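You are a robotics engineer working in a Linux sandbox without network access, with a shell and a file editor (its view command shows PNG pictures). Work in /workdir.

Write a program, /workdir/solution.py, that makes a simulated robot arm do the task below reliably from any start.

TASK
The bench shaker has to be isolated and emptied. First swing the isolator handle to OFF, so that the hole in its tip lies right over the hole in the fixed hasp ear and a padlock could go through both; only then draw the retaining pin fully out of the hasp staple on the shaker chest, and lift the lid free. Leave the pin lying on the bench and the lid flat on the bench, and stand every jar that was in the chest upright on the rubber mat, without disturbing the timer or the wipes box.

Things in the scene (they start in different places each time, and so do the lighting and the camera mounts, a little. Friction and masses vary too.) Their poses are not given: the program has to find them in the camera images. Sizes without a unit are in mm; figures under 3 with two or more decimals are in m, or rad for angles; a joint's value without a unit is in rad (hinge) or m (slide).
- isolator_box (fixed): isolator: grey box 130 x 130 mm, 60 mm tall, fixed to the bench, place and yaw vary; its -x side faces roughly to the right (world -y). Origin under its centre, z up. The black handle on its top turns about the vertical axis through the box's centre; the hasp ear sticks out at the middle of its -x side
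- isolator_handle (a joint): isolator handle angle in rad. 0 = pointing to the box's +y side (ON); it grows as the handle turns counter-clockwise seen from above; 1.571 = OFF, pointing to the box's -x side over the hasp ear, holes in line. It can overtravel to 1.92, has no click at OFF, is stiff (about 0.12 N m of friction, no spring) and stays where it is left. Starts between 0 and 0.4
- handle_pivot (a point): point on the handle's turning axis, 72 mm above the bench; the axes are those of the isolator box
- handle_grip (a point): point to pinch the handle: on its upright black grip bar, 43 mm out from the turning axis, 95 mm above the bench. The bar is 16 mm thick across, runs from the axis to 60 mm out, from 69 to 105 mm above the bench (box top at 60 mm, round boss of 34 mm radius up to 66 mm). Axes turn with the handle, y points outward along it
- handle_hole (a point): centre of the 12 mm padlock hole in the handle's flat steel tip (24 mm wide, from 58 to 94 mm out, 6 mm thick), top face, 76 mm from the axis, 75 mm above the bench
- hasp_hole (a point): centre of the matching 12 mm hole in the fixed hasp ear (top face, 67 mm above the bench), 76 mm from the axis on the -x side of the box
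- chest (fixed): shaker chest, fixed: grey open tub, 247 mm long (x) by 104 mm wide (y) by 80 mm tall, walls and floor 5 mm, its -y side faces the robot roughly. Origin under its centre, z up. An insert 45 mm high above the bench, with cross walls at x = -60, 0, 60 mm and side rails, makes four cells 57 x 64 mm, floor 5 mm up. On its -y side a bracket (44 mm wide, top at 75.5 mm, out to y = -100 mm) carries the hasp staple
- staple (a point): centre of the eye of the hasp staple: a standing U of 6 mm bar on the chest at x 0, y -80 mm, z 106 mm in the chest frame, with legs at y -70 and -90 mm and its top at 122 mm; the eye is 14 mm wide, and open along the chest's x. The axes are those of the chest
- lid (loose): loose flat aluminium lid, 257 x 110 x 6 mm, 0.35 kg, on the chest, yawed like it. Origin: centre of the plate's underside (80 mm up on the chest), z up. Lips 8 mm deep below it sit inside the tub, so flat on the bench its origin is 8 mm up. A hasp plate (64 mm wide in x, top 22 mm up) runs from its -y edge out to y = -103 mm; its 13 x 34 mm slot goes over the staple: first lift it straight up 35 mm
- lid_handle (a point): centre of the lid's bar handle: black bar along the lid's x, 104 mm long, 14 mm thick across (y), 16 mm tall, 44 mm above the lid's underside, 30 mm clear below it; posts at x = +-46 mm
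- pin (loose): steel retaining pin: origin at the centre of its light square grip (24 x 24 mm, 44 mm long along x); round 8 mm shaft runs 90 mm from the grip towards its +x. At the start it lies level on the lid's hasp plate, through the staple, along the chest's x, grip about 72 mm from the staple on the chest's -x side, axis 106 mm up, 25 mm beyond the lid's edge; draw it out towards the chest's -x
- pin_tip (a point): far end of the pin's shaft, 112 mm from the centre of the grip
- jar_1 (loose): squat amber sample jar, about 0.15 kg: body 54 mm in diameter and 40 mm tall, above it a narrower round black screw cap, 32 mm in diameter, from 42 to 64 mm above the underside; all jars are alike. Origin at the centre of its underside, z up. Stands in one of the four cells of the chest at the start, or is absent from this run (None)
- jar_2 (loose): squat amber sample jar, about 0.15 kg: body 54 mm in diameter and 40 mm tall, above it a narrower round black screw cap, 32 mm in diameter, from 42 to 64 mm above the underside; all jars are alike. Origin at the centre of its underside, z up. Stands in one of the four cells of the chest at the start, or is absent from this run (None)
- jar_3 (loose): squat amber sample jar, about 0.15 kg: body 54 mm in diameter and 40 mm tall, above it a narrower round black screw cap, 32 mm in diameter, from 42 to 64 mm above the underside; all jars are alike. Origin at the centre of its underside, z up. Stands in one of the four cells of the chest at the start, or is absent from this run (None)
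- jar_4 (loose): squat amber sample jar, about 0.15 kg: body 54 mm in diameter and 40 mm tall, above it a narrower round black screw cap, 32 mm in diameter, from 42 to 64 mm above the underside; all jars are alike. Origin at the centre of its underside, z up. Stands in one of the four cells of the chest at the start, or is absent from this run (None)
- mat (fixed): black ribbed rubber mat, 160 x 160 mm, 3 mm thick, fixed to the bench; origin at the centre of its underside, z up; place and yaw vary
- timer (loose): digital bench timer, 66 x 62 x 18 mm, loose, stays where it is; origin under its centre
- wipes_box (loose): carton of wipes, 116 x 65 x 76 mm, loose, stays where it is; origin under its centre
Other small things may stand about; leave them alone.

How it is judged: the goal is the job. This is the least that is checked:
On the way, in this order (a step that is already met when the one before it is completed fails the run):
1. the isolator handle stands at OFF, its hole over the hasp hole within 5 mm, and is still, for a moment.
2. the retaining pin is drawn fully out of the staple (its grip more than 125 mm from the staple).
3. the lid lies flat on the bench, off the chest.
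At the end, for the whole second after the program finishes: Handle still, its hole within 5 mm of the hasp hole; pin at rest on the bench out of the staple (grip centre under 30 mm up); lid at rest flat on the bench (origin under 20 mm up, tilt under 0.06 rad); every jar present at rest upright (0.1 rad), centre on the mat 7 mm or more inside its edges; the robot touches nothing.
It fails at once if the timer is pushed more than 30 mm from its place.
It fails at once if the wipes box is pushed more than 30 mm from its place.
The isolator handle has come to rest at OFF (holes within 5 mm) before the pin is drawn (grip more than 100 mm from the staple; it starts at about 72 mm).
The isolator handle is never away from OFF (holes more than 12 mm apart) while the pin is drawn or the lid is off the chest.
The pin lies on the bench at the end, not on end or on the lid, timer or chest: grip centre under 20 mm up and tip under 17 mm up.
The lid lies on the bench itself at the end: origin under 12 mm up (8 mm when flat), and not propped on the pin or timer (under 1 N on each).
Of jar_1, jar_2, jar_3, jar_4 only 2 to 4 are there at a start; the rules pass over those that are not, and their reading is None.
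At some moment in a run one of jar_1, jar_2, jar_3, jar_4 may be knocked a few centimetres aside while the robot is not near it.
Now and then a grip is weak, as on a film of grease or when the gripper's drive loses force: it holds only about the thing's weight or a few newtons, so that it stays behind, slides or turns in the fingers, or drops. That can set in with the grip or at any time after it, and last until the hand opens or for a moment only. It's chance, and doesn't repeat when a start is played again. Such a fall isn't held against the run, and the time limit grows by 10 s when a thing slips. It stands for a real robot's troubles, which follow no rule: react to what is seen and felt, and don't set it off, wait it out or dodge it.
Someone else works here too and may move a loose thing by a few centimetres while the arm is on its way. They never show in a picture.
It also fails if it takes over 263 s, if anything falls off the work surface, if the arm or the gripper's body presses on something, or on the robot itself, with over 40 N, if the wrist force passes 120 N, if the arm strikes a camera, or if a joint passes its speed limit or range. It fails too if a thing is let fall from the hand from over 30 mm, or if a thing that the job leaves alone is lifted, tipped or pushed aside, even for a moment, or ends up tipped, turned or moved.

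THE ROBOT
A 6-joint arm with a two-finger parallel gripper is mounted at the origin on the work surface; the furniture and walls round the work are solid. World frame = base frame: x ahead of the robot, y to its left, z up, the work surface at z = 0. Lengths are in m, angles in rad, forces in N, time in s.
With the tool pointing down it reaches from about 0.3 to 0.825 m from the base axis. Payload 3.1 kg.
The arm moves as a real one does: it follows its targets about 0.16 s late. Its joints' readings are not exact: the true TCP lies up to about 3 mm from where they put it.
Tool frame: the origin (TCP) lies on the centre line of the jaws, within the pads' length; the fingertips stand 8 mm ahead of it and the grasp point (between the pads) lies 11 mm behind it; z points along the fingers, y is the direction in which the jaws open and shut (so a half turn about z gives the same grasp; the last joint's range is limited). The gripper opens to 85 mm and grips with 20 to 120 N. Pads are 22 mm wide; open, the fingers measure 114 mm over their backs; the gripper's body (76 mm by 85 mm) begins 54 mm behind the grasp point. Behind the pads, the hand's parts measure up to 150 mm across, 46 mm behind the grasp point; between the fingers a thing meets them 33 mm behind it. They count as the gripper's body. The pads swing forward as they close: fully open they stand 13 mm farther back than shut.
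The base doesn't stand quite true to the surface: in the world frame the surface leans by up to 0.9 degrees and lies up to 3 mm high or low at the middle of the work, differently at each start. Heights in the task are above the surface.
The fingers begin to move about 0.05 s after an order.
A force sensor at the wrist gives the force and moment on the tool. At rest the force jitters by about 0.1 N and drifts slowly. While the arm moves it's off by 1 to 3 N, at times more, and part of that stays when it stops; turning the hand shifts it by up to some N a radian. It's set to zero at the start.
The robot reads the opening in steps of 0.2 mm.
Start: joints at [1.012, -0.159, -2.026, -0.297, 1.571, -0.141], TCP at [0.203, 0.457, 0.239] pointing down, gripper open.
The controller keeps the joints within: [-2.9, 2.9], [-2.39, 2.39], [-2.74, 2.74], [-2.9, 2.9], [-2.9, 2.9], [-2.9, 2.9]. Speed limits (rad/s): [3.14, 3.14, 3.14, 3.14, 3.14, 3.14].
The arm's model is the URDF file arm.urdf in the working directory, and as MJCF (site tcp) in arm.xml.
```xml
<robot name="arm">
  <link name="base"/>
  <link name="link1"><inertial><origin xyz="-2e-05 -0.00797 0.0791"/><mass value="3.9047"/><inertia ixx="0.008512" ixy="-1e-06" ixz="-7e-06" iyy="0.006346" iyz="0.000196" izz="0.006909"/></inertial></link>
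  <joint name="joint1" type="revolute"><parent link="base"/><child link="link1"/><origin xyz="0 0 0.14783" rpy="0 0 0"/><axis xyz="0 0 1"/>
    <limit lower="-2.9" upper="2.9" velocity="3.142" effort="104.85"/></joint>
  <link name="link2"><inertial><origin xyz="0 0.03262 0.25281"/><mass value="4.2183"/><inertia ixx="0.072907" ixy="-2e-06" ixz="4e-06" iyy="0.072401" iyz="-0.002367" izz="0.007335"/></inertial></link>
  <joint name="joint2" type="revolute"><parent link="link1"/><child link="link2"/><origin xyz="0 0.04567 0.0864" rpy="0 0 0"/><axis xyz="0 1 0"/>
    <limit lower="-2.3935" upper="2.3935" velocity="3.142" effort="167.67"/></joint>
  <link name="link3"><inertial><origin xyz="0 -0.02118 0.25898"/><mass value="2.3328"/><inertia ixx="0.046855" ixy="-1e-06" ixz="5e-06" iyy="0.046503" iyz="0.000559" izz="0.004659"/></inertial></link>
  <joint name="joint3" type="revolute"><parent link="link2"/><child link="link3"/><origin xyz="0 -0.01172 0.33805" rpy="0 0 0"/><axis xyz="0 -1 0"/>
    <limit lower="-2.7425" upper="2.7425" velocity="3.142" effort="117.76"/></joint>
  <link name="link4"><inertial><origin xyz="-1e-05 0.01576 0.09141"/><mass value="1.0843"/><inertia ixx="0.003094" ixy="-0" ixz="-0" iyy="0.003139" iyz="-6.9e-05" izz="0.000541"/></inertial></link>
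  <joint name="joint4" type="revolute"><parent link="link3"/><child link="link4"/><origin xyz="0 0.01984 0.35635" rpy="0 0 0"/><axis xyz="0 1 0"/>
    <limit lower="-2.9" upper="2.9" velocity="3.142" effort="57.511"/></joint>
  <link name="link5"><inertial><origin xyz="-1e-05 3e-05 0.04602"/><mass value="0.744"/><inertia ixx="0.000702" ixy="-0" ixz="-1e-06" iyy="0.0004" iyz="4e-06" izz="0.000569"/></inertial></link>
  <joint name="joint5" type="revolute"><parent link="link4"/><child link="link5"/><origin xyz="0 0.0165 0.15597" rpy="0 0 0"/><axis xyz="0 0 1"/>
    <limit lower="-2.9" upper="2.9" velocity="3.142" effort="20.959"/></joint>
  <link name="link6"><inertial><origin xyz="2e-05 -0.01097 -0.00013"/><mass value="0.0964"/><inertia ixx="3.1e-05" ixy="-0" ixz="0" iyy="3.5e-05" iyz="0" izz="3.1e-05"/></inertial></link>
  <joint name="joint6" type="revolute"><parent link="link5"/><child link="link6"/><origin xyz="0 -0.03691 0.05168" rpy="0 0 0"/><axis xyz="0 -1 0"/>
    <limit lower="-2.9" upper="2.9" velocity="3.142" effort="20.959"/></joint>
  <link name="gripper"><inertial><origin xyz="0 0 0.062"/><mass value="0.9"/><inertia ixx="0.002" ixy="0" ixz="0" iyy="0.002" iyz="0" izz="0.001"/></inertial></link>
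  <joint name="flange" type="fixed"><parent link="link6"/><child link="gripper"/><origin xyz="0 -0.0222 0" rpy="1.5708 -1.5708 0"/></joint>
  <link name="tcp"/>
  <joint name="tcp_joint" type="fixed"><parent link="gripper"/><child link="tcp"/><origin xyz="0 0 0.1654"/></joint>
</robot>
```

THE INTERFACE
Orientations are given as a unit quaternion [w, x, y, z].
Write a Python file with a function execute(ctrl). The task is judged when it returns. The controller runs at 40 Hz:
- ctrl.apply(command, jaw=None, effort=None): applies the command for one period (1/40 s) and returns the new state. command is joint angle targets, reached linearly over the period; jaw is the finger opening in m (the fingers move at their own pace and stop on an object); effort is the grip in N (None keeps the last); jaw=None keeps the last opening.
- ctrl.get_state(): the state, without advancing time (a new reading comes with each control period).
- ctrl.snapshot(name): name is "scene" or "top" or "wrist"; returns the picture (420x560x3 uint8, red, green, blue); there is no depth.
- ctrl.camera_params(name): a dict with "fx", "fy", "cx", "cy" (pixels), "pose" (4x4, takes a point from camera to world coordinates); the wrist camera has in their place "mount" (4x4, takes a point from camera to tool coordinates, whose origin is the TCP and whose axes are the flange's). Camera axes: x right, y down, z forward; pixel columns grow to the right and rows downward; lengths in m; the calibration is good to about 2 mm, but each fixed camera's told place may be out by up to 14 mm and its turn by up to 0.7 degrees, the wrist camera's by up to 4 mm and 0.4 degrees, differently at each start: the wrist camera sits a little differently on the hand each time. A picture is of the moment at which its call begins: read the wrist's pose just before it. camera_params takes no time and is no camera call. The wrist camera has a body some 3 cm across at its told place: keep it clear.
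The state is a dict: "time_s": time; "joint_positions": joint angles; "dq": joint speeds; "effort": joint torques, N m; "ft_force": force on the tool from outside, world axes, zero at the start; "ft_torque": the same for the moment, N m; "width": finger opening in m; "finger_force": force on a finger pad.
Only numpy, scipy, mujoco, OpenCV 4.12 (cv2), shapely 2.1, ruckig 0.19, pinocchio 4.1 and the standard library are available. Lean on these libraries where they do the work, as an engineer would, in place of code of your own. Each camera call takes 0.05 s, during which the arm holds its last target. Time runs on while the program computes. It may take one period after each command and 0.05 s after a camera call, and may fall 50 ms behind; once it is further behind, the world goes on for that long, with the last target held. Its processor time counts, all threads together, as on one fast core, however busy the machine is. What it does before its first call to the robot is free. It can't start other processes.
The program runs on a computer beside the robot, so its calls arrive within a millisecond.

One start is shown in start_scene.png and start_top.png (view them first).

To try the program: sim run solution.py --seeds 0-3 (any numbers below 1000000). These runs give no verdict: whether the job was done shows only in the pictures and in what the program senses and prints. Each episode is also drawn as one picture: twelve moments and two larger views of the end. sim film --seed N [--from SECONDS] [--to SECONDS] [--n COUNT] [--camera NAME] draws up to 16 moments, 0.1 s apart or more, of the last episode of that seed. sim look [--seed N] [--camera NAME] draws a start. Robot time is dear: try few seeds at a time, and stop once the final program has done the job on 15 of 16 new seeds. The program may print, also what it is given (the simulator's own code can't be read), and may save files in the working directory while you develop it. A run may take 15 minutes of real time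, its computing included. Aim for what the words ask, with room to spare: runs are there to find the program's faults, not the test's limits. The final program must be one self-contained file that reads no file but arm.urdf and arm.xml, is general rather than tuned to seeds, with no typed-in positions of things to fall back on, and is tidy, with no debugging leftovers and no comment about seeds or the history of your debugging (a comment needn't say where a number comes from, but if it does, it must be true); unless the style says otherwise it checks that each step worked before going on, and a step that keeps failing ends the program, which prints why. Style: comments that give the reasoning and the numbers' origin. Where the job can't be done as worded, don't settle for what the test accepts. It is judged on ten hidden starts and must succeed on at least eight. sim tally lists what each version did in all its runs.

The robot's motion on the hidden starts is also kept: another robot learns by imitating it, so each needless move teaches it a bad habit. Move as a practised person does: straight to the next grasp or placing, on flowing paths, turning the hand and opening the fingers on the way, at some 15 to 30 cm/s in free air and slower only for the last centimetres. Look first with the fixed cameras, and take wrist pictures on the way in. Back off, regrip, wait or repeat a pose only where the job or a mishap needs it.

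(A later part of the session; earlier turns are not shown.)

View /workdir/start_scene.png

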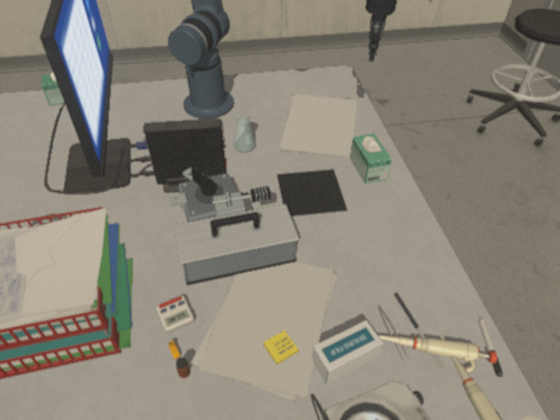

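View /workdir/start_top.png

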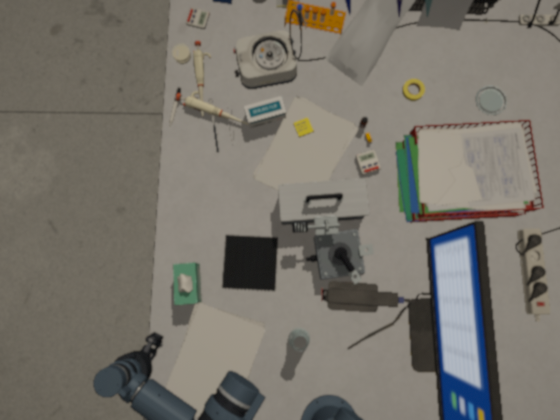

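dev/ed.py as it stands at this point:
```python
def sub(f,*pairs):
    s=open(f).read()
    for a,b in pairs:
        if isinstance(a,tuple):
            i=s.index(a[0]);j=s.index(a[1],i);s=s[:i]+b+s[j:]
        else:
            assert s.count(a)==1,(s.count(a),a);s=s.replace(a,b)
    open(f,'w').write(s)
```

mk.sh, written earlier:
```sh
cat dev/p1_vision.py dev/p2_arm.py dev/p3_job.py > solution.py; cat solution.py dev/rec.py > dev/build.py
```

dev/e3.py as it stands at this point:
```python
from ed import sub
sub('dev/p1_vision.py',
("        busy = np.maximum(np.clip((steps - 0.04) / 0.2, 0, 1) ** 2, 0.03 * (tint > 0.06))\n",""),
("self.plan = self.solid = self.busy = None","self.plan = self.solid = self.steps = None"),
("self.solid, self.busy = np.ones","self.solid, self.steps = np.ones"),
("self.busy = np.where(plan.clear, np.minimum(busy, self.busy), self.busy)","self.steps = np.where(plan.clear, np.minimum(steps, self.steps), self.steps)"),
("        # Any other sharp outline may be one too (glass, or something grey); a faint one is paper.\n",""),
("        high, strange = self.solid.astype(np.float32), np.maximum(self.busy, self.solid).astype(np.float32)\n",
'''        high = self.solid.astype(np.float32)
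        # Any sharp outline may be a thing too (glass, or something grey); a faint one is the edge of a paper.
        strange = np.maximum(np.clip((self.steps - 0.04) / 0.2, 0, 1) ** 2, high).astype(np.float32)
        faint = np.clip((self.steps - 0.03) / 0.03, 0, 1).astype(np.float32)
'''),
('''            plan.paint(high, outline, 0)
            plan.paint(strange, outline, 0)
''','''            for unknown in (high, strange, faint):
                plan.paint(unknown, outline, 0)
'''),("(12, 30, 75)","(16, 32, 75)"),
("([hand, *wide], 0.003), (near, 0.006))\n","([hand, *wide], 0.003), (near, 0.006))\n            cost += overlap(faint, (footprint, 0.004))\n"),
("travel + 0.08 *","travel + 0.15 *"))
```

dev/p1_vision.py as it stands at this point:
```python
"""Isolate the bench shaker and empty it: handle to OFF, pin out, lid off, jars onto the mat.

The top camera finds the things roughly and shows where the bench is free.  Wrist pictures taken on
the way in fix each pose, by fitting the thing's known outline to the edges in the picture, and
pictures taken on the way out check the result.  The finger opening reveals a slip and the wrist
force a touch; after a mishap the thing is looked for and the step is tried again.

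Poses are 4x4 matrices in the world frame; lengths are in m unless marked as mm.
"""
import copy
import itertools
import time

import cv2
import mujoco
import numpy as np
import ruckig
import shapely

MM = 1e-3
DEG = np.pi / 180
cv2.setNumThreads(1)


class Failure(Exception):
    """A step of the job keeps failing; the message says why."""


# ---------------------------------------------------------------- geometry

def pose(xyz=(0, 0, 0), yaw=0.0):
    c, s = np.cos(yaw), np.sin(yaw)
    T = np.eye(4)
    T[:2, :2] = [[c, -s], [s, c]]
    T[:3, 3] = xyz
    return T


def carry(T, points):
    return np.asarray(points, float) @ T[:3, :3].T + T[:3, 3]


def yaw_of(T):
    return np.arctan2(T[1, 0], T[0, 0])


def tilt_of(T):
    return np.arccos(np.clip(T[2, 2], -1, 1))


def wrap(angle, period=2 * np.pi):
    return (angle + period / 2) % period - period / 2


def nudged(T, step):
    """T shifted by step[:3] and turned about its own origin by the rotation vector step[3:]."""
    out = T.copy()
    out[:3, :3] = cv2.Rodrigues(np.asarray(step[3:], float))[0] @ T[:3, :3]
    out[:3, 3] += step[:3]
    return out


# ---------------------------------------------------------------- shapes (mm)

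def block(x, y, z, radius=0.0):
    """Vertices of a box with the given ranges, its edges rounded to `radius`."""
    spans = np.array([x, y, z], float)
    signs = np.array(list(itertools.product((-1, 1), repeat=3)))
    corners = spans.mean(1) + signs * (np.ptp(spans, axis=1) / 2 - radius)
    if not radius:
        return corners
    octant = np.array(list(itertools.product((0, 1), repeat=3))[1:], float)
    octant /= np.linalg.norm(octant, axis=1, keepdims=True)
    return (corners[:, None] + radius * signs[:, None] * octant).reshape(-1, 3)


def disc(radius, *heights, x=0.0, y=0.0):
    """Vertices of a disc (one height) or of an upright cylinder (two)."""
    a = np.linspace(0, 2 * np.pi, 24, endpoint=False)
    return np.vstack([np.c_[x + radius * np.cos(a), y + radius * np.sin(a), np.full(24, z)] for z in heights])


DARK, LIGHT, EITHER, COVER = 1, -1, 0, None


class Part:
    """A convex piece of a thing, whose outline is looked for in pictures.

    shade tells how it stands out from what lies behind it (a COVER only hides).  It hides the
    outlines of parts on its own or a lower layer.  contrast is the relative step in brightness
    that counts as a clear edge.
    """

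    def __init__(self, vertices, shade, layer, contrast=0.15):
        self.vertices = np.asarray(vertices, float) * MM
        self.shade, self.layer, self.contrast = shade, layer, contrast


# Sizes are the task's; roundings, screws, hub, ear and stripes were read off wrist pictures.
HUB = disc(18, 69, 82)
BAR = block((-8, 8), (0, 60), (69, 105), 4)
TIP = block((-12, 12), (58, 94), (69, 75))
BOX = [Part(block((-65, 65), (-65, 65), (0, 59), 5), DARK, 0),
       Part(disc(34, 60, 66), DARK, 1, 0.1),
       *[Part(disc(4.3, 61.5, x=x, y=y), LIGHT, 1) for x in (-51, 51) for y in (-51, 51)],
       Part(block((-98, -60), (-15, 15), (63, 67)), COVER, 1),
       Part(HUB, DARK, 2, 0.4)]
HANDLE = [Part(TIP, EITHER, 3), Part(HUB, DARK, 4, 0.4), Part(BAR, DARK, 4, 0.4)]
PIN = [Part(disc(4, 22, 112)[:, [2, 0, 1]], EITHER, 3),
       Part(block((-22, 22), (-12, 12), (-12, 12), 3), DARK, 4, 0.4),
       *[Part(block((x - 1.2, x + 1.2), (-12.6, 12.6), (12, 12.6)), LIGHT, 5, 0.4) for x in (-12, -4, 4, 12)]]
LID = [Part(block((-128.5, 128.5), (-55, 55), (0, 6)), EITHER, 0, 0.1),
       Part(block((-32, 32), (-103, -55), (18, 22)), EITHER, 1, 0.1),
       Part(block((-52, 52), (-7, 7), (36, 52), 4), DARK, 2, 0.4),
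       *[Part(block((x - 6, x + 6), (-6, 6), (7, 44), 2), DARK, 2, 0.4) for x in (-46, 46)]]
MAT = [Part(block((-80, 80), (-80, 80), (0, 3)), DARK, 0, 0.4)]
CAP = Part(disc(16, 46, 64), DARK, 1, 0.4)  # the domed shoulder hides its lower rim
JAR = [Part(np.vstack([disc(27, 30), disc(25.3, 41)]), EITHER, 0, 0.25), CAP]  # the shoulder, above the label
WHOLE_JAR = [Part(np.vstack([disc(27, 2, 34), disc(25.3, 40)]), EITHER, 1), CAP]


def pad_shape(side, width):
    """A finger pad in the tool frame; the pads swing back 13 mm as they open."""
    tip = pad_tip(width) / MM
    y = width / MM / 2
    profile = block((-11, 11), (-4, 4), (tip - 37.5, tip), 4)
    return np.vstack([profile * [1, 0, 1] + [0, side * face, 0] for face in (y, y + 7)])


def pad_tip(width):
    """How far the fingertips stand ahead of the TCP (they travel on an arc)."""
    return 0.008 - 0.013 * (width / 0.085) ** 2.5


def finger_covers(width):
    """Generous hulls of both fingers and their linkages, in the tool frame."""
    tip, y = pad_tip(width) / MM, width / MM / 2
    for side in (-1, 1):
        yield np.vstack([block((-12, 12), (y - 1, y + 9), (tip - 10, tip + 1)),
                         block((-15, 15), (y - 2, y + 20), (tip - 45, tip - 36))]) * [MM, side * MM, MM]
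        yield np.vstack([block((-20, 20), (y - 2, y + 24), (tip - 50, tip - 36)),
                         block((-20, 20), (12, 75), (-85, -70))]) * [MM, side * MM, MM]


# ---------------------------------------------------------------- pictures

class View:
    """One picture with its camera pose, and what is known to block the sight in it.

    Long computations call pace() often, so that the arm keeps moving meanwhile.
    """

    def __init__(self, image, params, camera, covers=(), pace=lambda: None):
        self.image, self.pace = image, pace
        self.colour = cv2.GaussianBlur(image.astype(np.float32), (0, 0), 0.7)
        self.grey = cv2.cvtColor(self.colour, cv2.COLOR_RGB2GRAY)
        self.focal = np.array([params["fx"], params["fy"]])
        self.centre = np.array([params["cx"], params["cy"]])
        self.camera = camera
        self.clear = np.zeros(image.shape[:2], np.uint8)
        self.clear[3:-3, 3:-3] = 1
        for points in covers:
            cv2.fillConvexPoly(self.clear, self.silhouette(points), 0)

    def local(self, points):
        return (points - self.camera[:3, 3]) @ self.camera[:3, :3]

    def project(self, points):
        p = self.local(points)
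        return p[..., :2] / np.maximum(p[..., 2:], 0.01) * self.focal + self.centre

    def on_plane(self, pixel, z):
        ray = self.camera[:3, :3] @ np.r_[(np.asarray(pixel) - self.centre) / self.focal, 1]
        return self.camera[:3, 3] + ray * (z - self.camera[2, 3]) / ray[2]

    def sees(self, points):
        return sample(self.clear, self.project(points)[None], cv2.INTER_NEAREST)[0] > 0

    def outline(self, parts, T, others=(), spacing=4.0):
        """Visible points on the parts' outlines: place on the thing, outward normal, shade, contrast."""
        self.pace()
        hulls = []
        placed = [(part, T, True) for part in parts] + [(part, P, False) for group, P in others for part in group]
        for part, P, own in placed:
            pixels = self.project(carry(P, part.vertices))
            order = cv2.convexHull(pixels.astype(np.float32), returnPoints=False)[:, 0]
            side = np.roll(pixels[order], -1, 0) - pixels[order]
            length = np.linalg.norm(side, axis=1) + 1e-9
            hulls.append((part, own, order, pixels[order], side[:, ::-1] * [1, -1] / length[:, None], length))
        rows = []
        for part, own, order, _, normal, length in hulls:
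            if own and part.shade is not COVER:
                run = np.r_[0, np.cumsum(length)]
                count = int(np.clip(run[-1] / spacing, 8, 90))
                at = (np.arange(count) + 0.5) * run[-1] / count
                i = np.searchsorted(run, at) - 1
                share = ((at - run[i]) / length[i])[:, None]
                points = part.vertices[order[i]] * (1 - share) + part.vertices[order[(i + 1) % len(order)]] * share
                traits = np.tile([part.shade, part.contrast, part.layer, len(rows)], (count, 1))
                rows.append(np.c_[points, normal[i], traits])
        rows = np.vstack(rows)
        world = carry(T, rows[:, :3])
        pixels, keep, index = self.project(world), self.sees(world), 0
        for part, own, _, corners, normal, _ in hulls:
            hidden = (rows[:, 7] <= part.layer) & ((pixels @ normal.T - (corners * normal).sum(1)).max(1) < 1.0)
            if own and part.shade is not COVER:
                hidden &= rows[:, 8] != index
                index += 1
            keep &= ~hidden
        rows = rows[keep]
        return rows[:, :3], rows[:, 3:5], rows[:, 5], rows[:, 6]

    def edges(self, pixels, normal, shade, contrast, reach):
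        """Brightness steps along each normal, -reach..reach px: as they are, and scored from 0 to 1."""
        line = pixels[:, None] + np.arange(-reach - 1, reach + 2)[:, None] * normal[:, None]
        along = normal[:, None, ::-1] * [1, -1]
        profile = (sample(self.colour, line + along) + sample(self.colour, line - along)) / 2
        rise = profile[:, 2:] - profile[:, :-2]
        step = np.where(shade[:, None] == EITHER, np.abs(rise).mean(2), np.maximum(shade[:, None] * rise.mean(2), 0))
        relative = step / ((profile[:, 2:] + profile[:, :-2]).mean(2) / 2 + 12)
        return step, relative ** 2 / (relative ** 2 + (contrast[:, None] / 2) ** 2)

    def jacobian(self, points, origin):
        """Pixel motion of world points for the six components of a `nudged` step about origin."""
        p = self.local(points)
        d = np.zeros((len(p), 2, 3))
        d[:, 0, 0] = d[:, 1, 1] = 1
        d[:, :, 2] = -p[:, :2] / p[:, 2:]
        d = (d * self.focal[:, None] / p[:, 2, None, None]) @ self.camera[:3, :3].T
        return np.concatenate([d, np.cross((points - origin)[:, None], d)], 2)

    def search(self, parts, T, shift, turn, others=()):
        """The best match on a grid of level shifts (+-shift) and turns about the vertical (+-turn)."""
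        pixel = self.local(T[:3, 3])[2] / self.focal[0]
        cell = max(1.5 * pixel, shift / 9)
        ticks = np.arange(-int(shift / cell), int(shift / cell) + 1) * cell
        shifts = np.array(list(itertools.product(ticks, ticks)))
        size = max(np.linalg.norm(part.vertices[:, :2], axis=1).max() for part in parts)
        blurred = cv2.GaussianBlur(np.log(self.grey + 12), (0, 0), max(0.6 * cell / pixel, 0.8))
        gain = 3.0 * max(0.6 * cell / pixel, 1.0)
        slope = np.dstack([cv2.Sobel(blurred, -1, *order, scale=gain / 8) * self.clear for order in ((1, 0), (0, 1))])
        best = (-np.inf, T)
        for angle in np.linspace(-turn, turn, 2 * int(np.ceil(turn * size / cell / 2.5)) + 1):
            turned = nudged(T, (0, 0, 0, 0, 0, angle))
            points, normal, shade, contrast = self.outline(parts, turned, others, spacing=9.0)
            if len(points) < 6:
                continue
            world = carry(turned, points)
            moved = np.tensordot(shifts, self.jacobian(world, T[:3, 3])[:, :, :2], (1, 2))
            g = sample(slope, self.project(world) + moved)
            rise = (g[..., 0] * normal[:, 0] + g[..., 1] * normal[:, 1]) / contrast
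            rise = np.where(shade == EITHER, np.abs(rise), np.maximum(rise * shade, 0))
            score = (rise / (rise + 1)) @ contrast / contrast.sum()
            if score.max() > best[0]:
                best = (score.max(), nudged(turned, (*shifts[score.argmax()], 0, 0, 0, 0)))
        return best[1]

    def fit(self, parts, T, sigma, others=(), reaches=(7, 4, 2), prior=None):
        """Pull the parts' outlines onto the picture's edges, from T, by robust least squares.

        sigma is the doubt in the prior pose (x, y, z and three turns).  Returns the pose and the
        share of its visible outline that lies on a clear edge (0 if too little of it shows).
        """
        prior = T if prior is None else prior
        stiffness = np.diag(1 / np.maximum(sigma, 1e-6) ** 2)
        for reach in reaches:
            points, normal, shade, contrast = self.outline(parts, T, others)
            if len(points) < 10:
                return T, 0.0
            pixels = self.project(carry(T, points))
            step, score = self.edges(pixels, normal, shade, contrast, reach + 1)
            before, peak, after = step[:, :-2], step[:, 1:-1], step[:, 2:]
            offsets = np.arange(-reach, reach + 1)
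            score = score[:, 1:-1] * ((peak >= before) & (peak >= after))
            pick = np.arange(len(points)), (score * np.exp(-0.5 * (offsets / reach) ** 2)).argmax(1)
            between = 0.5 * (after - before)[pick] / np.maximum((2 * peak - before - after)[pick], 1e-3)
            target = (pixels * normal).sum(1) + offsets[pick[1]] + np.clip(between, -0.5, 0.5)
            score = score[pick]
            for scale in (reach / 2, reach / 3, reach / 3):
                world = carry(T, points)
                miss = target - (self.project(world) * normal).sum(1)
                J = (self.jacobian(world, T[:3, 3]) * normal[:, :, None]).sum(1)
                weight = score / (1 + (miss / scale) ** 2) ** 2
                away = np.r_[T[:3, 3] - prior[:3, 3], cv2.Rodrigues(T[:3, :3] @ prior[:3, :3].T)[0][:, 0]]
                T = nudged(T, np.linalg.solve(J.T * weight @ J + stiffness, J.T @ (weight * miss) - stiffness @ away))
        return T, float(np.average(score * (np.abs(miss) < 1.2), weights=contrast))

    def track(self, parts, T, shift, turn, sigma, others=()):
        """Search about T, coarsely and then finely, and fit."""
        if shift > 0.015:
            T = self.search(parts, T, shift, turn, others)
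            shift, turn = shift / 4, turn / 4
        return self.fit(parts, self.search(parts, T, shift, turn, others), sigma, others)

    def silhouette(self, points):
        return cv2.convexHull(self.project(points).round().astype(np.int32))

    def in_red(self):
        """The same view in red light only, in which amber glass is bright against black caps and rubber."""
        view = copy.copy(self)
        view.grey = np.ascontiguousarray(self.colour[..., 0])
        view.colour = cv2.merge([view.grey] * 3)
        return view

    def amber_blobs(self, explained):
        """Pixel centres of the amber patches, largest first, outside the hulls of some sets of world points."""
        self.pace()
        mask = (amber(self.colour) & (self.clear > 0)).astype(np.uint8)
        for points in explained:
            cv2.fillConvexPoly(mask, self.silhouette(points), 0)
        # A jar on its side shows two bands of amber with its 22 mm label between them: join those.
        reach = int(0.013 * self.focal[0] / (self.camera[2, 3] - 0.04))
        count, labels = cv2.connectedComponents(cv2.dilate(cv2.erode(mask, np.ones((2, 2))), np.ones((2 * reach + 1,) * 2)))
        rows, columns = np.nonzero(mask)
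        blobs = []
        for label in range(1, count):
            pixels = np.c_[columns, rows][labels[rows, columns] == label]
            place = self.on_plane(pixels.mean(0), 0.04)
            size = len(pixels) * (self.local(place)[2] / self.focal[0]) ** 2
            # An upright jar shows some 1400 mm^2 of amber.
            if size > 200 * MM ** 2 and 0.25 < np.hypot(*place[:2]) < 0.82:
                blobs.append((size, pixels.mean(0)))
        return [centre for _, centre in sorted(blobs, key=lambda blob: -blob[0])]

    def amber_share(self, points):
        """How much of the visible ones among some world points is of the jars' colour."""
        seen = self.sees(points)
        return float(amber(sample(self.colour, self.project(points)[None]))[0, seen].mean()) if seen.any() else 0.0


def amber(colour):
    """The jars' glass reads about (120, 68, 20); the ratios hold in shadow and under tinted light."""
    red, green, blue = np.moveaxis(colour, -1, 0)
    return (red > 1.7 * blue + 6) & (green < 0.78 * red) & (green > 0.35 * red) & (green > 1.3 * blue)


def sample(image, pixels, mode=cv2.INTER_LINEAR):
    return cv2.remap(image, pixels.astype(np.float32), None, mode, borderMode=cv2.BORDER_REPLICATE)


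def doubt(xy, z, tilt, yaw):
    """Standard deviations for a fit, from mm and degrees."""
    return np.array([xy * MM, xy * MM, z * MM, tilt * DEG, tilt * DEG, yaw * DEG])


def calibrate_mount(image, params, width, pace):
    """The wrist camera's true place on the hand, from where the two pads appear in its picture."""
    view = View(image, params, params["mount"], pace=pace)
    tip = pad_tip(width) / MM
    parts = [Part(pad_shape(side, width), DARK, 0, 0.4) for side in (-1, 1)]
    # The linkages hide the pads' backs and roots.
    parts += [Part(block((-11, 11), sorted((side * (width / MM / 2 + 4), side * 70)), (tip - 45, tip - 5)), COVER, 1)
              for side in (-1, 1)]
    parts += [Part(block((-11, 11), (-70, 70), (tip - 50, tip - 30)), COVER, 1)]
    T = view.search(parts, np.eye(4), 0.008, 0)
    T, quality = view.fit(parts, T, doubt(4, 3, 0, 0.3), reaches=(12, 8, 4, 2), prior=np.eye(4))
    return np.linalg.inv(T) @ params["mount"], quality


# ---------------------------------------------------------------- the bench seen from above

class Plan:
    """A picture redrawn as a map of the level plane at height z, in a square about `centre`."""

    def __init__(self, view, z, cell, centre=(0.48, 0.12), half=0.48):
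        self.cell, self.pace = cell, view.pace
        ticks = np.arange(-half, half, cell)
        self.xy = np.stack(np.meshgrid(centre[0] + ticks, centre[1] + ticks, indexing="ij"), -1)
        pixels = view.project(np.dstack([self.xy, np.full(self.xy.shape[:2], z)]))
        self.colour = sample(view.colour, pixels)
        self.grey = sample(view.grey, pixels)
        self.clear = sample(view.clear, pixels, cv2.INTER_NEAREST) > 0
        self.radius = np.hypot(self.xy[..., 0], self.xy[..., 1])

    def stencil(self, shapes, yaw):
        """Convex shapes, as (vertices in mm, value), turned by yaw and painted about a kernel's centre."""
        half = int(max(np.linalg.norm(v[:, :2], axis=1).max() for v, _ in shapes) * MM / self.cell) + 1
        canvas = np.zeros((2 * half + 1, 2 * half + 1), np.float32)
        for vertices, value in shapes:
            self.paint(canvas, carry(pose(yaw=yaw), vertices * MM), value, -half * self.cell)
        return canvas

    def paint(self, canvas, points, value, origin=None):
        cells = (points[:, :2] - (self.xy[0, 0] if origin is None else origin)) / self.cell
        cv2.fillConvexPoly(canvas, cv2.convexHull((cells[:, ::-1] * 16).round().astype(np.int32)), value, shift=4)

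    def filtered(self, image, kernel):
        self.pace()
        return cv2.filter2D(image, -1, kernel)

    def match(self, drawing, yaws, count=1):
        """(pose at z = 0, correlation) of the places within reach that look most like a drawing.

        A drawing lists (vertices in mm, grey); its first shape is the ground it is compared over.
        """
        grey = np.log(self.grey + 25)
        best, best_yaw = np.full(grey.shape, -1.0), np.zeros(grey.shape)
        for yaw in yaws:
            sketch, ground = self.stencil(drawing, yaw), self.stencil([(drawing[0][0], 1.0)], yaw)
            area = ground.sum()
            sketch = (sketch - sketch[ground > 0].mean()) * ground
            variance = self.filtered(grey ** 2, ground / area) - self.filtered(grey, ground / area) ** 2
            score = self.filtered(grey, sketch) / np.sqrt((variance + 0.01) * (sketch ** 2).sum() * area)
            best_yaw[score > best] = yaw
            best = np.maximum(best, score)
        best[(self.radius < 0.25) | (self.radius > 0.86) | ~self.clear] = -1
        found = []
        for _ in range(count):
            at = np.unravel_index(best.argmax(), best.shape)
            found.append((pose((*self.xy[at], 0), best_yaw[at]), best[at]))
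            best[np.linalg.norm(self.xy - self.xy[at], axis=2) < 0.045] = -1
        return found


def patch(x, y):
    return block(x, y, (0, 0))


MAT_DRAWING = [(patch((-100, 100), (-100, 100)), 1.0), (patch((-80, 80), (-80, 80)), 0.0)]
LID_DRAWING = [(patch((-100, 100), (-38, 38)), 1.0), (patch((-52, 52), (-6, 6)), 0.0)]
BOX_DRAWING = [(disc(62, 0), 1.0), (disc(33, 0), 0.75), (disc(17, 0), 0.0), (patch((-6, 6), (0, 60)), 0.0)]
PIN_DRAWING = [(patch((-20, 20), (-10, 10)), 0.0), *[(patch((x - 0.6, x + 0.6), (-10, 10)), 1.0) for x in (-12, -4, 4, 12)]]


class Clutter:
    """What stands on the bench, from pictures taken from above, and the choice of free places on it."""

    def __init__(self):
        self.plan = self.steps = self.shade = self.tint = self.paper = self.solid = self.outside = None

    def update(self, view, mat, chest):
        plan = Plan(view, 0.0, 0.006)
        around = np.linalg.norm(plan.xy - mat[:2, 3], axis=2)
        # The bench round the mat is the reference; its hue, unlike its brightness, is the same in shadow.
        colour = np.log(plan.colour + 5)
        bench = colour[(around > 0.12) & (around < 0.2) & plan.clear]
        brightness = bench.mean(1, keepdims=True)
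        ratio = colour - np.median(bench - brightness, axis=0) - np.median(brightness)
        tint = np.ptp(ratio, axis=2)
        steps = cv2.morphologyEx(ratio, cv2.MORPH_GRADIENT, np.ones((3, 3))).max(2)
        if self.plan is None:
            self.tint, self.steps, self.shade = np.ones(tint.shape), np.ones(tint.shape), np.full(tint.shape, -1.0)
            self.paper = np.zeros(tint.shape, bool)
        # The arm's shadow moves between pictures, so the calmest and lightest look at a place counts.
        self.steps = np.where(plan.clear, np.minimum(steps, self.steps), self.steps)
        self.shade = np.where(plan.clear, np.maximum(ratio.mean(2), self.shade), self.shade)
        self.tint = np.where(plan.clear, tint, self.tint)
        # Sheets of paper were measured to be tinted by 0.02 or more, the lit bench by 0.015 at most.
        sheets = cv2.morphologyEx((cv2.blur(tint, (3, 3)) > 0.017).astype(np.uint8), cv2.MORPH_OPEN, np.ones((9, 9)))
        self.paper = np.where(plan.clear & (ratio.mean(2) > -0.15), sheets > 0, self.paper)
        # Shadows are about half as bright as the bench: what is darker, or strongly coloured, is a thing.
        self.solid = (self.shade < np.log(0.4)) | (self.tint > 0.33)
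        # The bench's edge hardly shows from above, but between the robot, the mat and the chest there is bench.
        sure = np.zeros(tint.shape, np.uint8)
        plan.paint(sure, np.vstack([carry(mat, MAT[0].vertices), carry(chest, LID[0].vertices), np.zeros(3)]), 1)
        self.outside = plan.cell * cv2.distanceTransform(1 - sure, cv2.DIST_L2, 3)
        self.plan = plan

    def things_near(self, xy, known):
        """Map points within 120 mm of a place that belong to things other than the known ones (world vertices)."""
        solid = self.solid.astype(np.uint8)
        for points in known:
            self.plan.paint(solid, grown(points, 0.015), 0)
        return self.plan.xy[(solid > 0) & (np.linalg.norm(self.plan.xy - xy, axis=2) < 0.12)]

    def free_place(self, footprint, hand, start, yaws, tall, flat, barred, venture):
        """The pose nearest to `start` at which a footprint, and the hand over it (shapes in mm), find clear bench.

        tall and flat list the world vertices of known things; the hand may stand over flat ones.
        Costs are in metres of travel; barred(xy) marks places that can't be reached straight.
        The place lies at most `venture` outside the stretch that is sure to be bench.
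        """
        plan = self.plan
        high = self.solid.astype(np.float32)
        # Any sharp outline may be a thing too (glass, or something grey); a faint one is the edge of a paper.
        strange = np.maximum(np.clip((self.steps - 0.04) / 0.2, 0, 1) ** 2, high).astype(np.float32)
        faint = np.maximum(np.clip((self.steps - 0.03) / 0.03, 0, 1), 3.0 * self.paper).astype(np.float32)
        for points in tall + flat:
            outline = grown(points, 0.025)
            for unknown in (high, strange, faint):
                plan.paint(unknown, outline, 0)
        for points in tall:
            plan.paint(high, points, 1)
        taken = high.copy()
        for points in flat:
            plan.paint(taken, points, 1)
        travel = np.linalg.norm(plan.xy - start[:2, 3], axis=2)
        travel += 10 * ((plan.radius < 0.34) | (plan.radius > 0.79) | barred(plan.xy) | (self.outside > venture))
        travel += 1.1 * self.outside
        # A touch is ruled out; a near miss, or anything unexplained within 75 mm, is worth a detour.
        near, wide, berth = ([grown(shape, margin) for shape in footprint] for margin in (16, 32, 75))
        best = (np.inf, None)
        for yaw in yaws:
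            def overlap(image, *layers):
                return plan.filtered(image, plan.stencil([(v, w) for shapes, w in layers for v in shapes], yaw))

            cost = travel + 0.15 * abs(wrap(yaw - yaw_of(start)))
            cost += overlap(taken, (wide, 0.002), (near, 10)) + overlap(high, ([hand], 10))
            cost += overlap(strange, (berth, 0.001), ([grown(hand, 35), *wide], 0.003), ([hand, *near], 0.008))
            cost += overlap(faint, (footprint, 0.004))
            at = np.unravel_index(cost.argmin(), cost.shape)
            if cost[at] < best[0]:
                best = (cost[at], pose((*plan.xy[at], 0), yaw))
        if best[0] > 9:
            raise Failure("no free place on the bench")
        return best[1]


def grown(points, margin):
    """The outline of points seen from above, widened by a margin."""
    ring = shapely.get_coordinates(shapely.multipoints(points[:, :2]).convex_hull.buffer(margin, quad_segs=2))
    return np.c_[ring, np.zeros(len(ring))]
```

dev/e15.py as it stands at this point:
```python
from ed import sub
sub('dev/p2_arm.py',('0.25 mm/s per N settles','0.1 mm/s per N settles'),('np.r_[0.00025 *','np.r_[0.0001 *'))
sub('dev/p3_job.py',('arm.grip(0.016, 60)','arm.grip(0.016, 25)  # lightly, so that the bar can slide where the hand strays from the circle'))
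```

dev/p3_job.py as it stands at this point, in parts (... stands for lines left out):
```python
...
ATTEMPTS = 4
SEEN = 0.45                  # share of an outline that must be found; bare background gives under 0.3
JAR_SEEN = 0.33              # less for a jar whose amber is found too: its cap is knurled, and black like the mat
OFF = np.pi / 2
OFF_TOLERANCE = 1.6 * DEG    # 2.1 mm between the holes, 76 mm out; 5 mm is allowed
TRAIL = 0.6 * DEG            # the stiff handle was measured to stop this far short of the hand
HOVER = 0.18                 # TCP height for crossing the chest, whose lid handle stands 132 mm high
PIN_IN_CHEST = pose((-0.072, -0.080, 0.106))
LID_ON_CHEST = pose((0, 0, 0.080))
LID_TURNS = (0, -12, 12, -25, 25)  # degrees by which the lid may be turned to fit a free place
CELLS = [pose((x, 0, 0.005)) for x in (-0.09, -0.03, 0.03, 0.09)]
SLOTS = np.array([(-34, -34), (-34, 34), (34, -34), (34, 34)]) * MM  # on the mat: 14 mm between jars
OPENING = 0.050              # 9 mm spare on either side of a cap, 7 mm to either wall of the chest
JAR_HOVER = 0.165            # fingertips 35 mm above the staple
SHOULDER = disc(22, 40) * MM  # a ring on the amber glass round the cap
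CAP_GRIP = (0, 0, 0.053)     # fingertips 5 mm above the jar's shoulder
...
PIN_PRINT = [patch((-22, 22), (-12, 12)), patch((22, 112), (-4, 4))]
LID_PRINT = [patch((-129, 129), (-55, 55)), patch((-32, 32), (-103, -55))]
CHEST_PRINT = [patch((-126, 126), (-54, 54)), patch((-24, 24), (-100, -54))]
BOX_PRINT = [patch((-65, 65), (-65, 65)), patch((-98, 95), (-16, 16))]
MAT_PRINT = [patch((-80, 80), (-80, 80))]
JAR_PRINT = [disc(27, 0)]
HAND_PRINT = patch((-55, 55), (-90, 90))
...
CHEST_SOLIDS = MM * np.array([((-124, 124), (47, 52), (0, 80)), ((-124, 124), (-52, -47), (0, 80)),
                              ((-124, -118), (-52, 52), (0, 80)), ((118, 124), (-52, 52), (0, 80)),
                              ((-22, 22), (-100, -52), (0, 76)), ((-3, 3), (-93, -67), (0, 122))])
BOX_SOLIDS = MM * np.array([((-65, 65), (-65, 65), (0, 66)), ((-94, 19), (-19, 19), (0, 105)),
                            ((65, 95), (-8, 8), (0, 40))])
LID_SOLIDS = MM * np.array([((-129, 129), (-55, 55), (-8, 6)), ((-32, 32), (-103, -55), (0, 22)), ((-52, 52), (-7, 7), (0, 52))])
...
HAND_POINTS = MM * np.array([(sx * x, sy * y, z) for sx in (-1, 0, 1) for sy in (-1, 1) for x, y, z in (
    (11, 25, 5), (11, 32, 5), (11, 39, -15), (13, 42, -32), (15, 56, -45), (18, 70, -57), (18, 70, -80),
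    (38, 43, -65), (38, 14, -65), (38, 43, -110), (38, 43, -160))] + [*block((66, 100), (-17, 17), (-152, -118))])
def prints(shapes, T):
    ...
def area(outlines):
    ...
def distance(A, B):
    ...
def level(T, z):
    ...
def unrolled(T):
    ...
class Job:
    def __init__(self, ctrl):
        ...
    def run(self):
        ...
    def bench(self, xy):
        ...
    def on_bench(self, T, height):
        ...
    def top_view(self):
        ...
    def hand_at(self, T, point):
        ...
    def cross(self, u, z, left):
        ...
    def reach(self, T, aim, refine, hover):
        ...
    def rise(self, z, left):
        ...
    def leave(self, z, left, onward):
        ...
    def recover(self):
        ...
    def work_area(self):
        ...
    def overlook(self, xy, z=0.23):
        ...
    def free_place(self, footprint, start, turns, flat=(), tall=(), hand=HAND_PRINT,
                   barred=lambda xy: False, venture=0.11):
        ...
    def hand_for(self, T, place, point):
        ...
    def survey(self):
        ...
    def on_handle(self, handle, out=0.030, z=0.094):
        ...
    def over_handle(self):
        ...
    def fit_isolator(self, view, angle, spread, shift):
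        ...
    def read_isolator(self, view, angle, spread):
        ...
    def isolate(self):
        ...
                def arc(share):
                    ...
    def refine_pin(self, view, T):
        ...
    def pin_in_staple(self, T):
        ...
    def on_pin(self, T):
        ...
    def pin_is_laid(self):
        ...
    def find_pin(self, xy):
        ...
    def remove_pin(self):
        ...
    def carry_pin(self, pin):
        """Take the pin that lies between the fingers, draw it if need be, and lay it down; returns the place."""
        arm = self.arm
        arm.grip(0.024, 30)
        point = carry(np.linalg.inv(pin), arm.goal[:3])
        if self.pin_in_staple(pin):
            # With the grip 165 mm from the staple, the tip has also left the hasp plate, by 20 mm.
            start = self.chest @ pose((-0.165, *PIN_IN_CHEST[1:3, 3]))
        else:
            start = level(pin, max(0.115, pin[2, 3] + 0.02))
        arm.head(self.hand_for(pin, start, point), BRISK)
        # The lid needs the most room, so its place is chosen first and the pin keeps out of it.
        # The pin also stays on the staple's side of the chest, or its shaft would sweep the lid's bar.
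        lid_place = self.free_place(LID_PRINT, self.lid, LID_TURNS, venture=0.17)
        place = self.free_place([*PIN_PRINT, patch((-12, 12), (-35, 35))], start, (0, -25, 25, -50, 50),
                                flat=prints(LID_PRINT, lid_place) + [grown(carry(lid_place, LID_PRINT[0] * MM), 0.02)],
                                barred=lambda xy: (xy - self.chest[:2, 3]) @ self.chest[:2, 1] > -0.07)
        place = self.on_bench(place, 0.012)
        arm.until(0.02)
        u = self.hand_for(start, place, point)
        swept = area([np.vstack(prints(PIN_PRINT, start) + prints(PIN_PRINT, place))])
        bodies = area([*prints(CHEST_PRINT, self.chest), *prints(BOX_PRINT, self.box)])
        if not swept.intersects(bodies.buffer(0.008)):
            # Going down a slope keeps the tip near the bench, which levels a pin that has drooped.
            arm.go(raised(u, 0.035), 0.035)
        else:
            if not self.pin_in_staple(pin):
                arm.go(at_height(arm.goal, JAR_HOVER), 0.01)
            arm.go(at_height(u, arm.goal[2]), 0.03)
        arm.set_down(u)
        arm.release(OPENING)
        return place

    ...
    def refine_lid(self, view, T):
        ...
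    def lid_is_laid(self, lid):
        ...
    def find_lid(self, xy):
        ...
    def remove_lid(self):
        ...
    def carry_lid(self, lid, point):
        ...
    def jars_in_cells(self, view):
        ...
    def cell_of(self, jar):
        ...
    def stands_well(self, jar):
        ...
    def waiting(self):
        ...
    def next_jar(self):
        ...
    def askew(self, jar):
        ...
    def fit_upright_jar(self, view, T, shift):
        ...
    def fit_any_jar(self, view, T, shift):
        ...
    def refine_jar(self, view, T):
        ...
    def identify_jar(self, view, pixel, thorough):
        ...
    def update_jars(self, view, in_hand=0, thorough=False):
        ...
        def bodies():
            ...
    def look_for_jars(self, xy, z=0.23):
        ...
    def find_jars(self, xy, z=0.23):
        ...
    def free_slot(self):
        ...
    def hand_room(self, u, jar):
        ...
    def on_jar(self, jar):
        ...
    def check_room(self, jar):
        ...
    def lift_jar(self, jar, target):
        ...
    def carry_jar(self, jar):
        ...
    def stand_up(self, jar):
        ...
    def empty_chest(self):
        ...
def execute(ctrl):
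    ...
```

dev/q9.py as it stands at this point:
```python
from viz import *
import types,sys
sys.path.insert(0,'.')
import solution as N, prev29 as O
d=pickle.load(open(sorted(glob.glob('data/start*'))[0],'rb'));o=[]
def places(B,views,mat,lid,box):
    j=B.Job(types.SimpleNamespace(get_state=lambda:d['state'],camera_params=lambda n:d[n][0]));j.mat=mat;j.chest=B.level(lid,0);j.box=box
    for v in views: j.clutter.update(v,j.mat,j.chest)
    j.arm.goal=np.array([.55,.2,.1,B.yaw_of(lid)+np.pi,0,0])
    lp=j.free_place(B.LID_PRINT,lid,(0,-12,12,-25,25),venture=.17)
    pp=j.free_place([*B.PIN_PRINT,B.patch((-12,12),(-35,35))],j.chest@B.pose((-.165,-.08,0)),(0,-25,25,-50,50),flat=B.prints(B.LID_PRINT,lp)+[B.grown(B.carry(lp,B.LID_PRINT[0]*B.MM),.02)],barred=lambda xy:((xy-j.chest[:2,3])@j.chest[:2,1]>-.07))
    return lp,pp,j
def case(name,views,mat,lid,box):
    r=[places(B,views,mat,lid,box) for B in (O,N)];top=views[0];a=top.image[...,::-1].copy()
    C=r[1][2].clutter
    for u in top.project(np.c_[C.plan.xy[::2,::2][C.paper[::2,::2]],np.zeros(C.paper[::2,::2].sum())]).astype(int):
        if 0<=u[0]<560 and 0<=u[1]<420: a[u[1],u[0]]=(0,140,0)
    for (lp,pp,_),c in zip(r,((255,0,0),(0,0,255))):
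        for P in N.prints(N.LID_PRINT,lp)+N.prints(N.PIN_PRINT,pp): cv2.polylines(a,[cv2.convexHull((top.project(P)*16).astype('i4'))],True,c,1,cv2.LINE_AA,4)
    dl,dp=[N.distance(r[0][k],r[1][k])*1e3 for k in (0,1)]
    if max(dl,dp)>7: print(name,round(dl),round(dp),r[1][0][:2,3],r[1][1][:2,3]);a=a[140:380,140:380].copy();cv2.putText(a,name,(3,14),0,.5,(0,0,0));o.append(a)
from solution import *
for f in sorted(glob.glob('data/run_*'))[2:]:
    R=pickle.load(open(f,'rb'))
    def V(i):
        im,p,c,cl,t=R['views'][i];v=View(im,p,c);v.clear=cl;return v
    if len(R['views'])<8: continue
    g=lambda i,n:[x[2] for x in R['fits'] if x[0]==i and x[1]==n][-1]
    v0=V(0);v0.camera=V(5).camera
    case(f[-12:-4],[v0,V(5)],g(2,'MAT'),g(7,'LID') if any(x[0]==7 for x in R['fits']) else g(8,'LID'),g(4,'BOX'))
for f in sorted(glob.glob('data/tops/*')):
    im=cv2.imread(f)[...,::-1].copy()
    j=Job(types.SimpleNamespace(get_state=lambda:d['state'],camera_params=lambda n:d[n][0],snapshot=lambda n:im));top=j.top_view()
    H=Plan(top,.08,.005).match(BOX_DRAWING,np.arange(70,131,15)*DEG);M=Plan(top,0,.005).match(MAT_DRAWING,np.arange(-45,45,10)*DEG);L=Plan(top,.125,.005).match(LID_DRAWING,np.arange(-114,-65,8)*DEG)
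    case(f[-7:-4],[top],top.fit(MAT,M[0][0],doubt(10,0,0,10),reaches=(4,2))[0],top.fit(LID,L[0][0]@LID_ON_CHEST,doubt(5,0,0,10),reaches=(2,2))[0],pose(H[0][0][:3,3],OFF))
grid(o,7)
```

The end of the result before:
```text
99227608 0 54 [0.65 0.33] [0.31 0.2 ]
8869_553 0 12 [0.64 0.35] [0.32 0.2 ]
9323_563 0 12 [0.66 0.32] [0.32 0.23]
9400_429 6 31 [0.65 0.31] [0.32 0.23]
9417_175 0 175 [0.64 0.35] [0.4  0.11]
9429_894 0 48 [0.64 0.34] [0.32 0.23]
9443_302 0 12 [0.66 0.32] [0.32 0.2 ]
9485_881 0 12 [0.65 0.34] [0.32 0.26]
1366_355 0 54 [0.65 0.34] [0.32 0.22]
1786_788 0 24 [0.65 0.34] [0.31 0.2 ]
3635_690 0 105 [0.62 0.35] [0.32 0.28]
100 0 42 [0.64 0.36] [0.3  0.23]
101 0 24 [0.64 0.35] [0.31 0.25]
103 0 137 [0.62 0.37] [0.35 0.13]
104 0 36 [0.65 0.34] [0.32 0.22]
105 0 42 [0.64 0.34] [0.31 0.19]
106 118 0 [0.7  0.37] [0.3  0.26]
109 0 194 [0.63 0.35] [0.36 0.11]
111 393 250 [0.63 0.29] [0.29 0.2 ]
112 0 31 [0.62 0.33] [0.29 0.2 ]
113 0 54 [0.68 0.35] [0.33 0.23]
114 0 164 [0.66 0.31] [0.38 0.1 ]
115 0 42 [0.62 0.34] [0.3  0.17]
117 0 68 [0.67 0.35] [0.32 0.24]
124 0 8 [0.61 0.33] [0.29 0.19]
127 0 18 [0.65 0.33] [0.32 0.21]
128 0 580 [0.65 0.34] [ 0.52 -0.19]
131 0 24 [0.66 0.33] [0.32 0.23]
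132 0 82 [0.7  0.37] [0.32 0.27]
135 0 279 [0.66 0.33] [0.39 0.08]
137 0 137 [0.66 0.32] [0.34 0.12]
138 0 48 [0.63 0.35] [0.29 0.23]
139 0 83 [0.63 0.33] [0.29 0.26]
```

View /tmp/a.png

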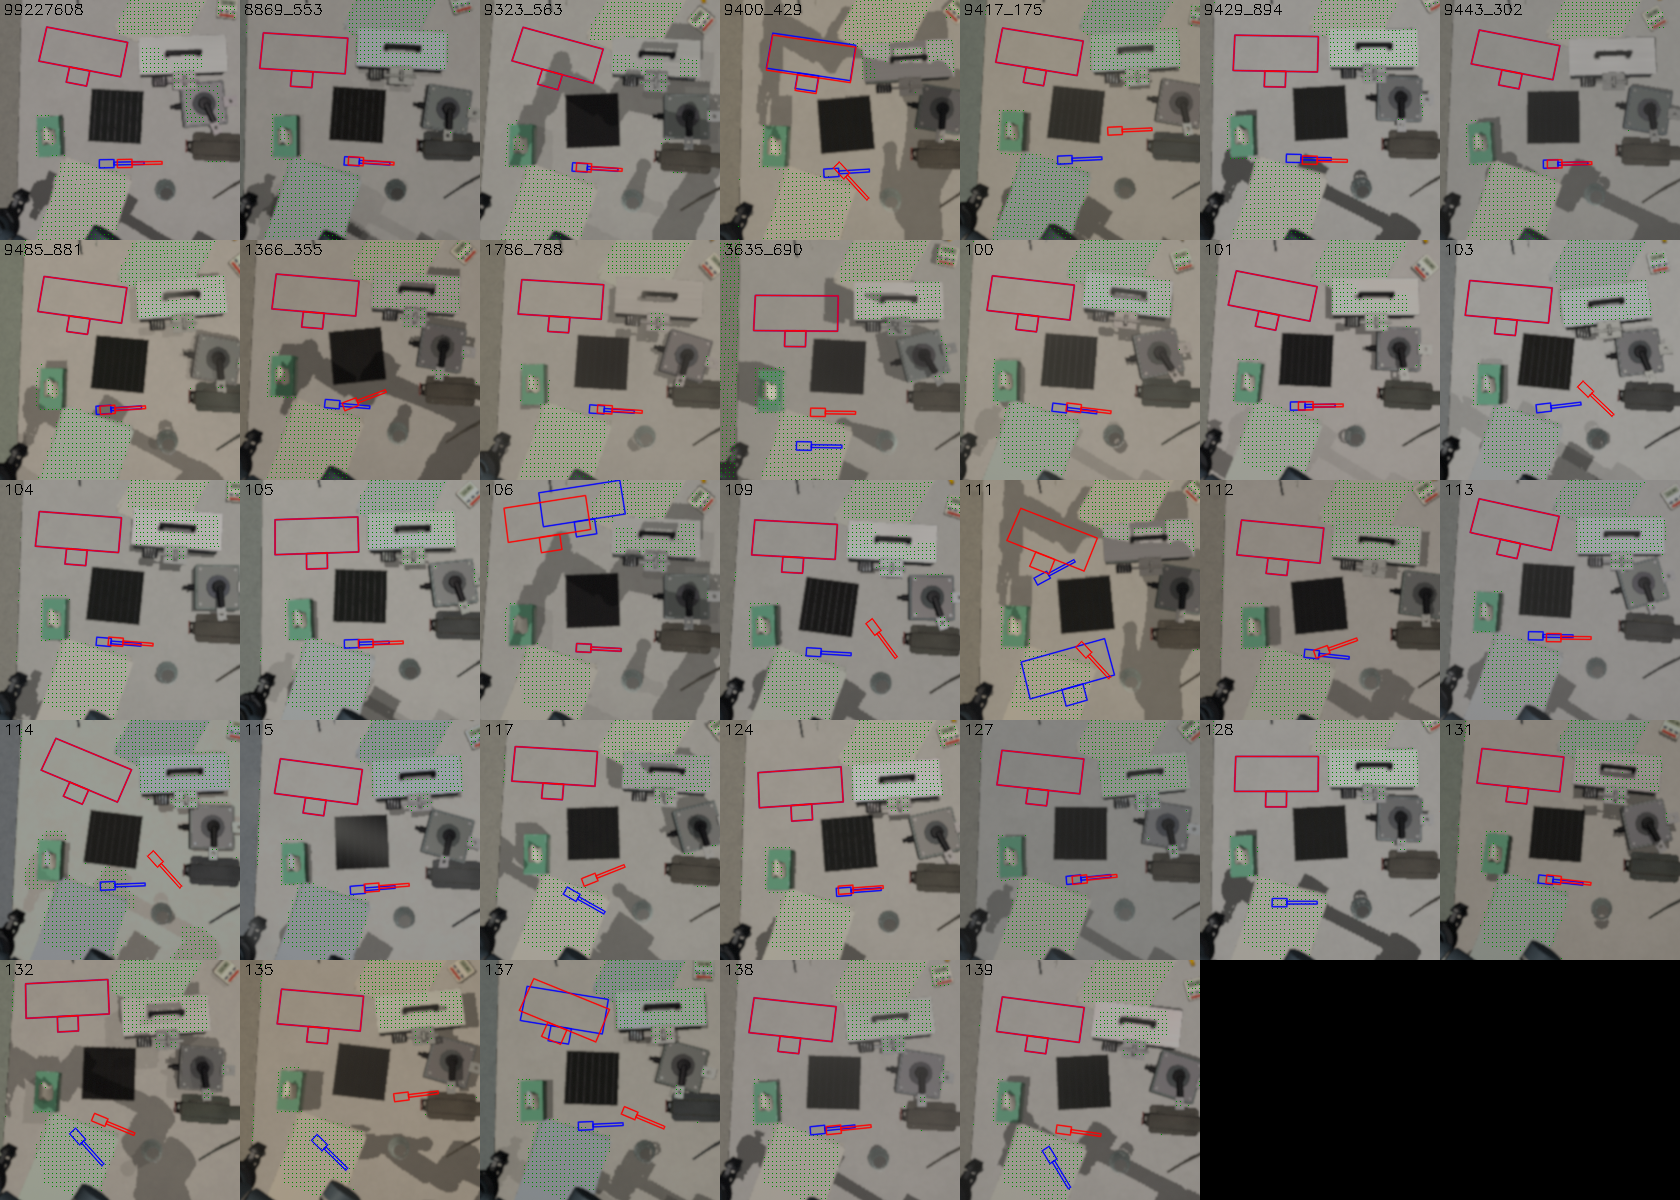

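```bash
cd /workdir && cat > dev/e18.py <<'E'
from ed import sub
sub('dev/p1_vision.py',
('''        sheets = cv2.morphologyEx((cv2.blur(tint, (3, 3)) > 0.017).astype(np.uint8), cv2.MORPH_OPEN, np.ones((9, 9)))
''','''        # Their outer 24 mm are left out, as a finger may well stand there.
        sheets = cv2.erode((cv2.blur(tint, (3, 3)) > 0.017).astype(np.uint8), np.ones((9, 9)))
'''),("3.0 * self.paper","2.0 * self.paper"))
sub('dev/p3_job.py',
('''        # The pin also stays on the staple's side of the chest, or its shaft would sweep the lid's bar.
''','''        # The pin also stays on the staple's side of the chest, or its shaft would sweep the lid's bar,
        # and towards the end at which it was drawn, or it would have to cross the isolator.
'''),
("barred=lambda xy: (xy - self.chest[:2, 3]) @ self.chest[:2, 1] > -0.07)","barred=lambda xy: ((xy - self.chest[:2, 3]) @ self.chest[:2, :2] > -0.07).any(-1))"))
sub('dev/q9.py',("((xy-j.chest[:2,3])@j.chest[:2,1]>-.07)","((xy-j.chest[:2,3])@j.chest[:2,:2]>-.07)[...,(0 if B is N else 1):].any(-1)"))
E
python dev/e18.py && sh dev/mk.sh && python dev/q9.py
```

View /tmp/a.png

```text
3635_690 0 103 [0.62 0.35] [0.32 0.29]
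106 91 0 [0.71 0.35] [0.3  0.26]
111 393 240 [0.63 0.29] [0.29 0.23]
114 0 164 [0.66 0.31] [0.38 0.1 ]
117 0 52 [0.67 0.35] [0.32 0.26]
121 0 161 [0.63 0.37] [0.31 0.25]
125 0 169 [0.67 0.33] [0.32 0.25]
128 0 96 [0.65 0.34] [0.35 0.32]
132 0 77 [0.7  0.37] [0.32 0.28]
135 0 279 [0.66 0.33] [0.39 0.08]
139 0 80 [0.63 0.33] [0.29 0.26]
```

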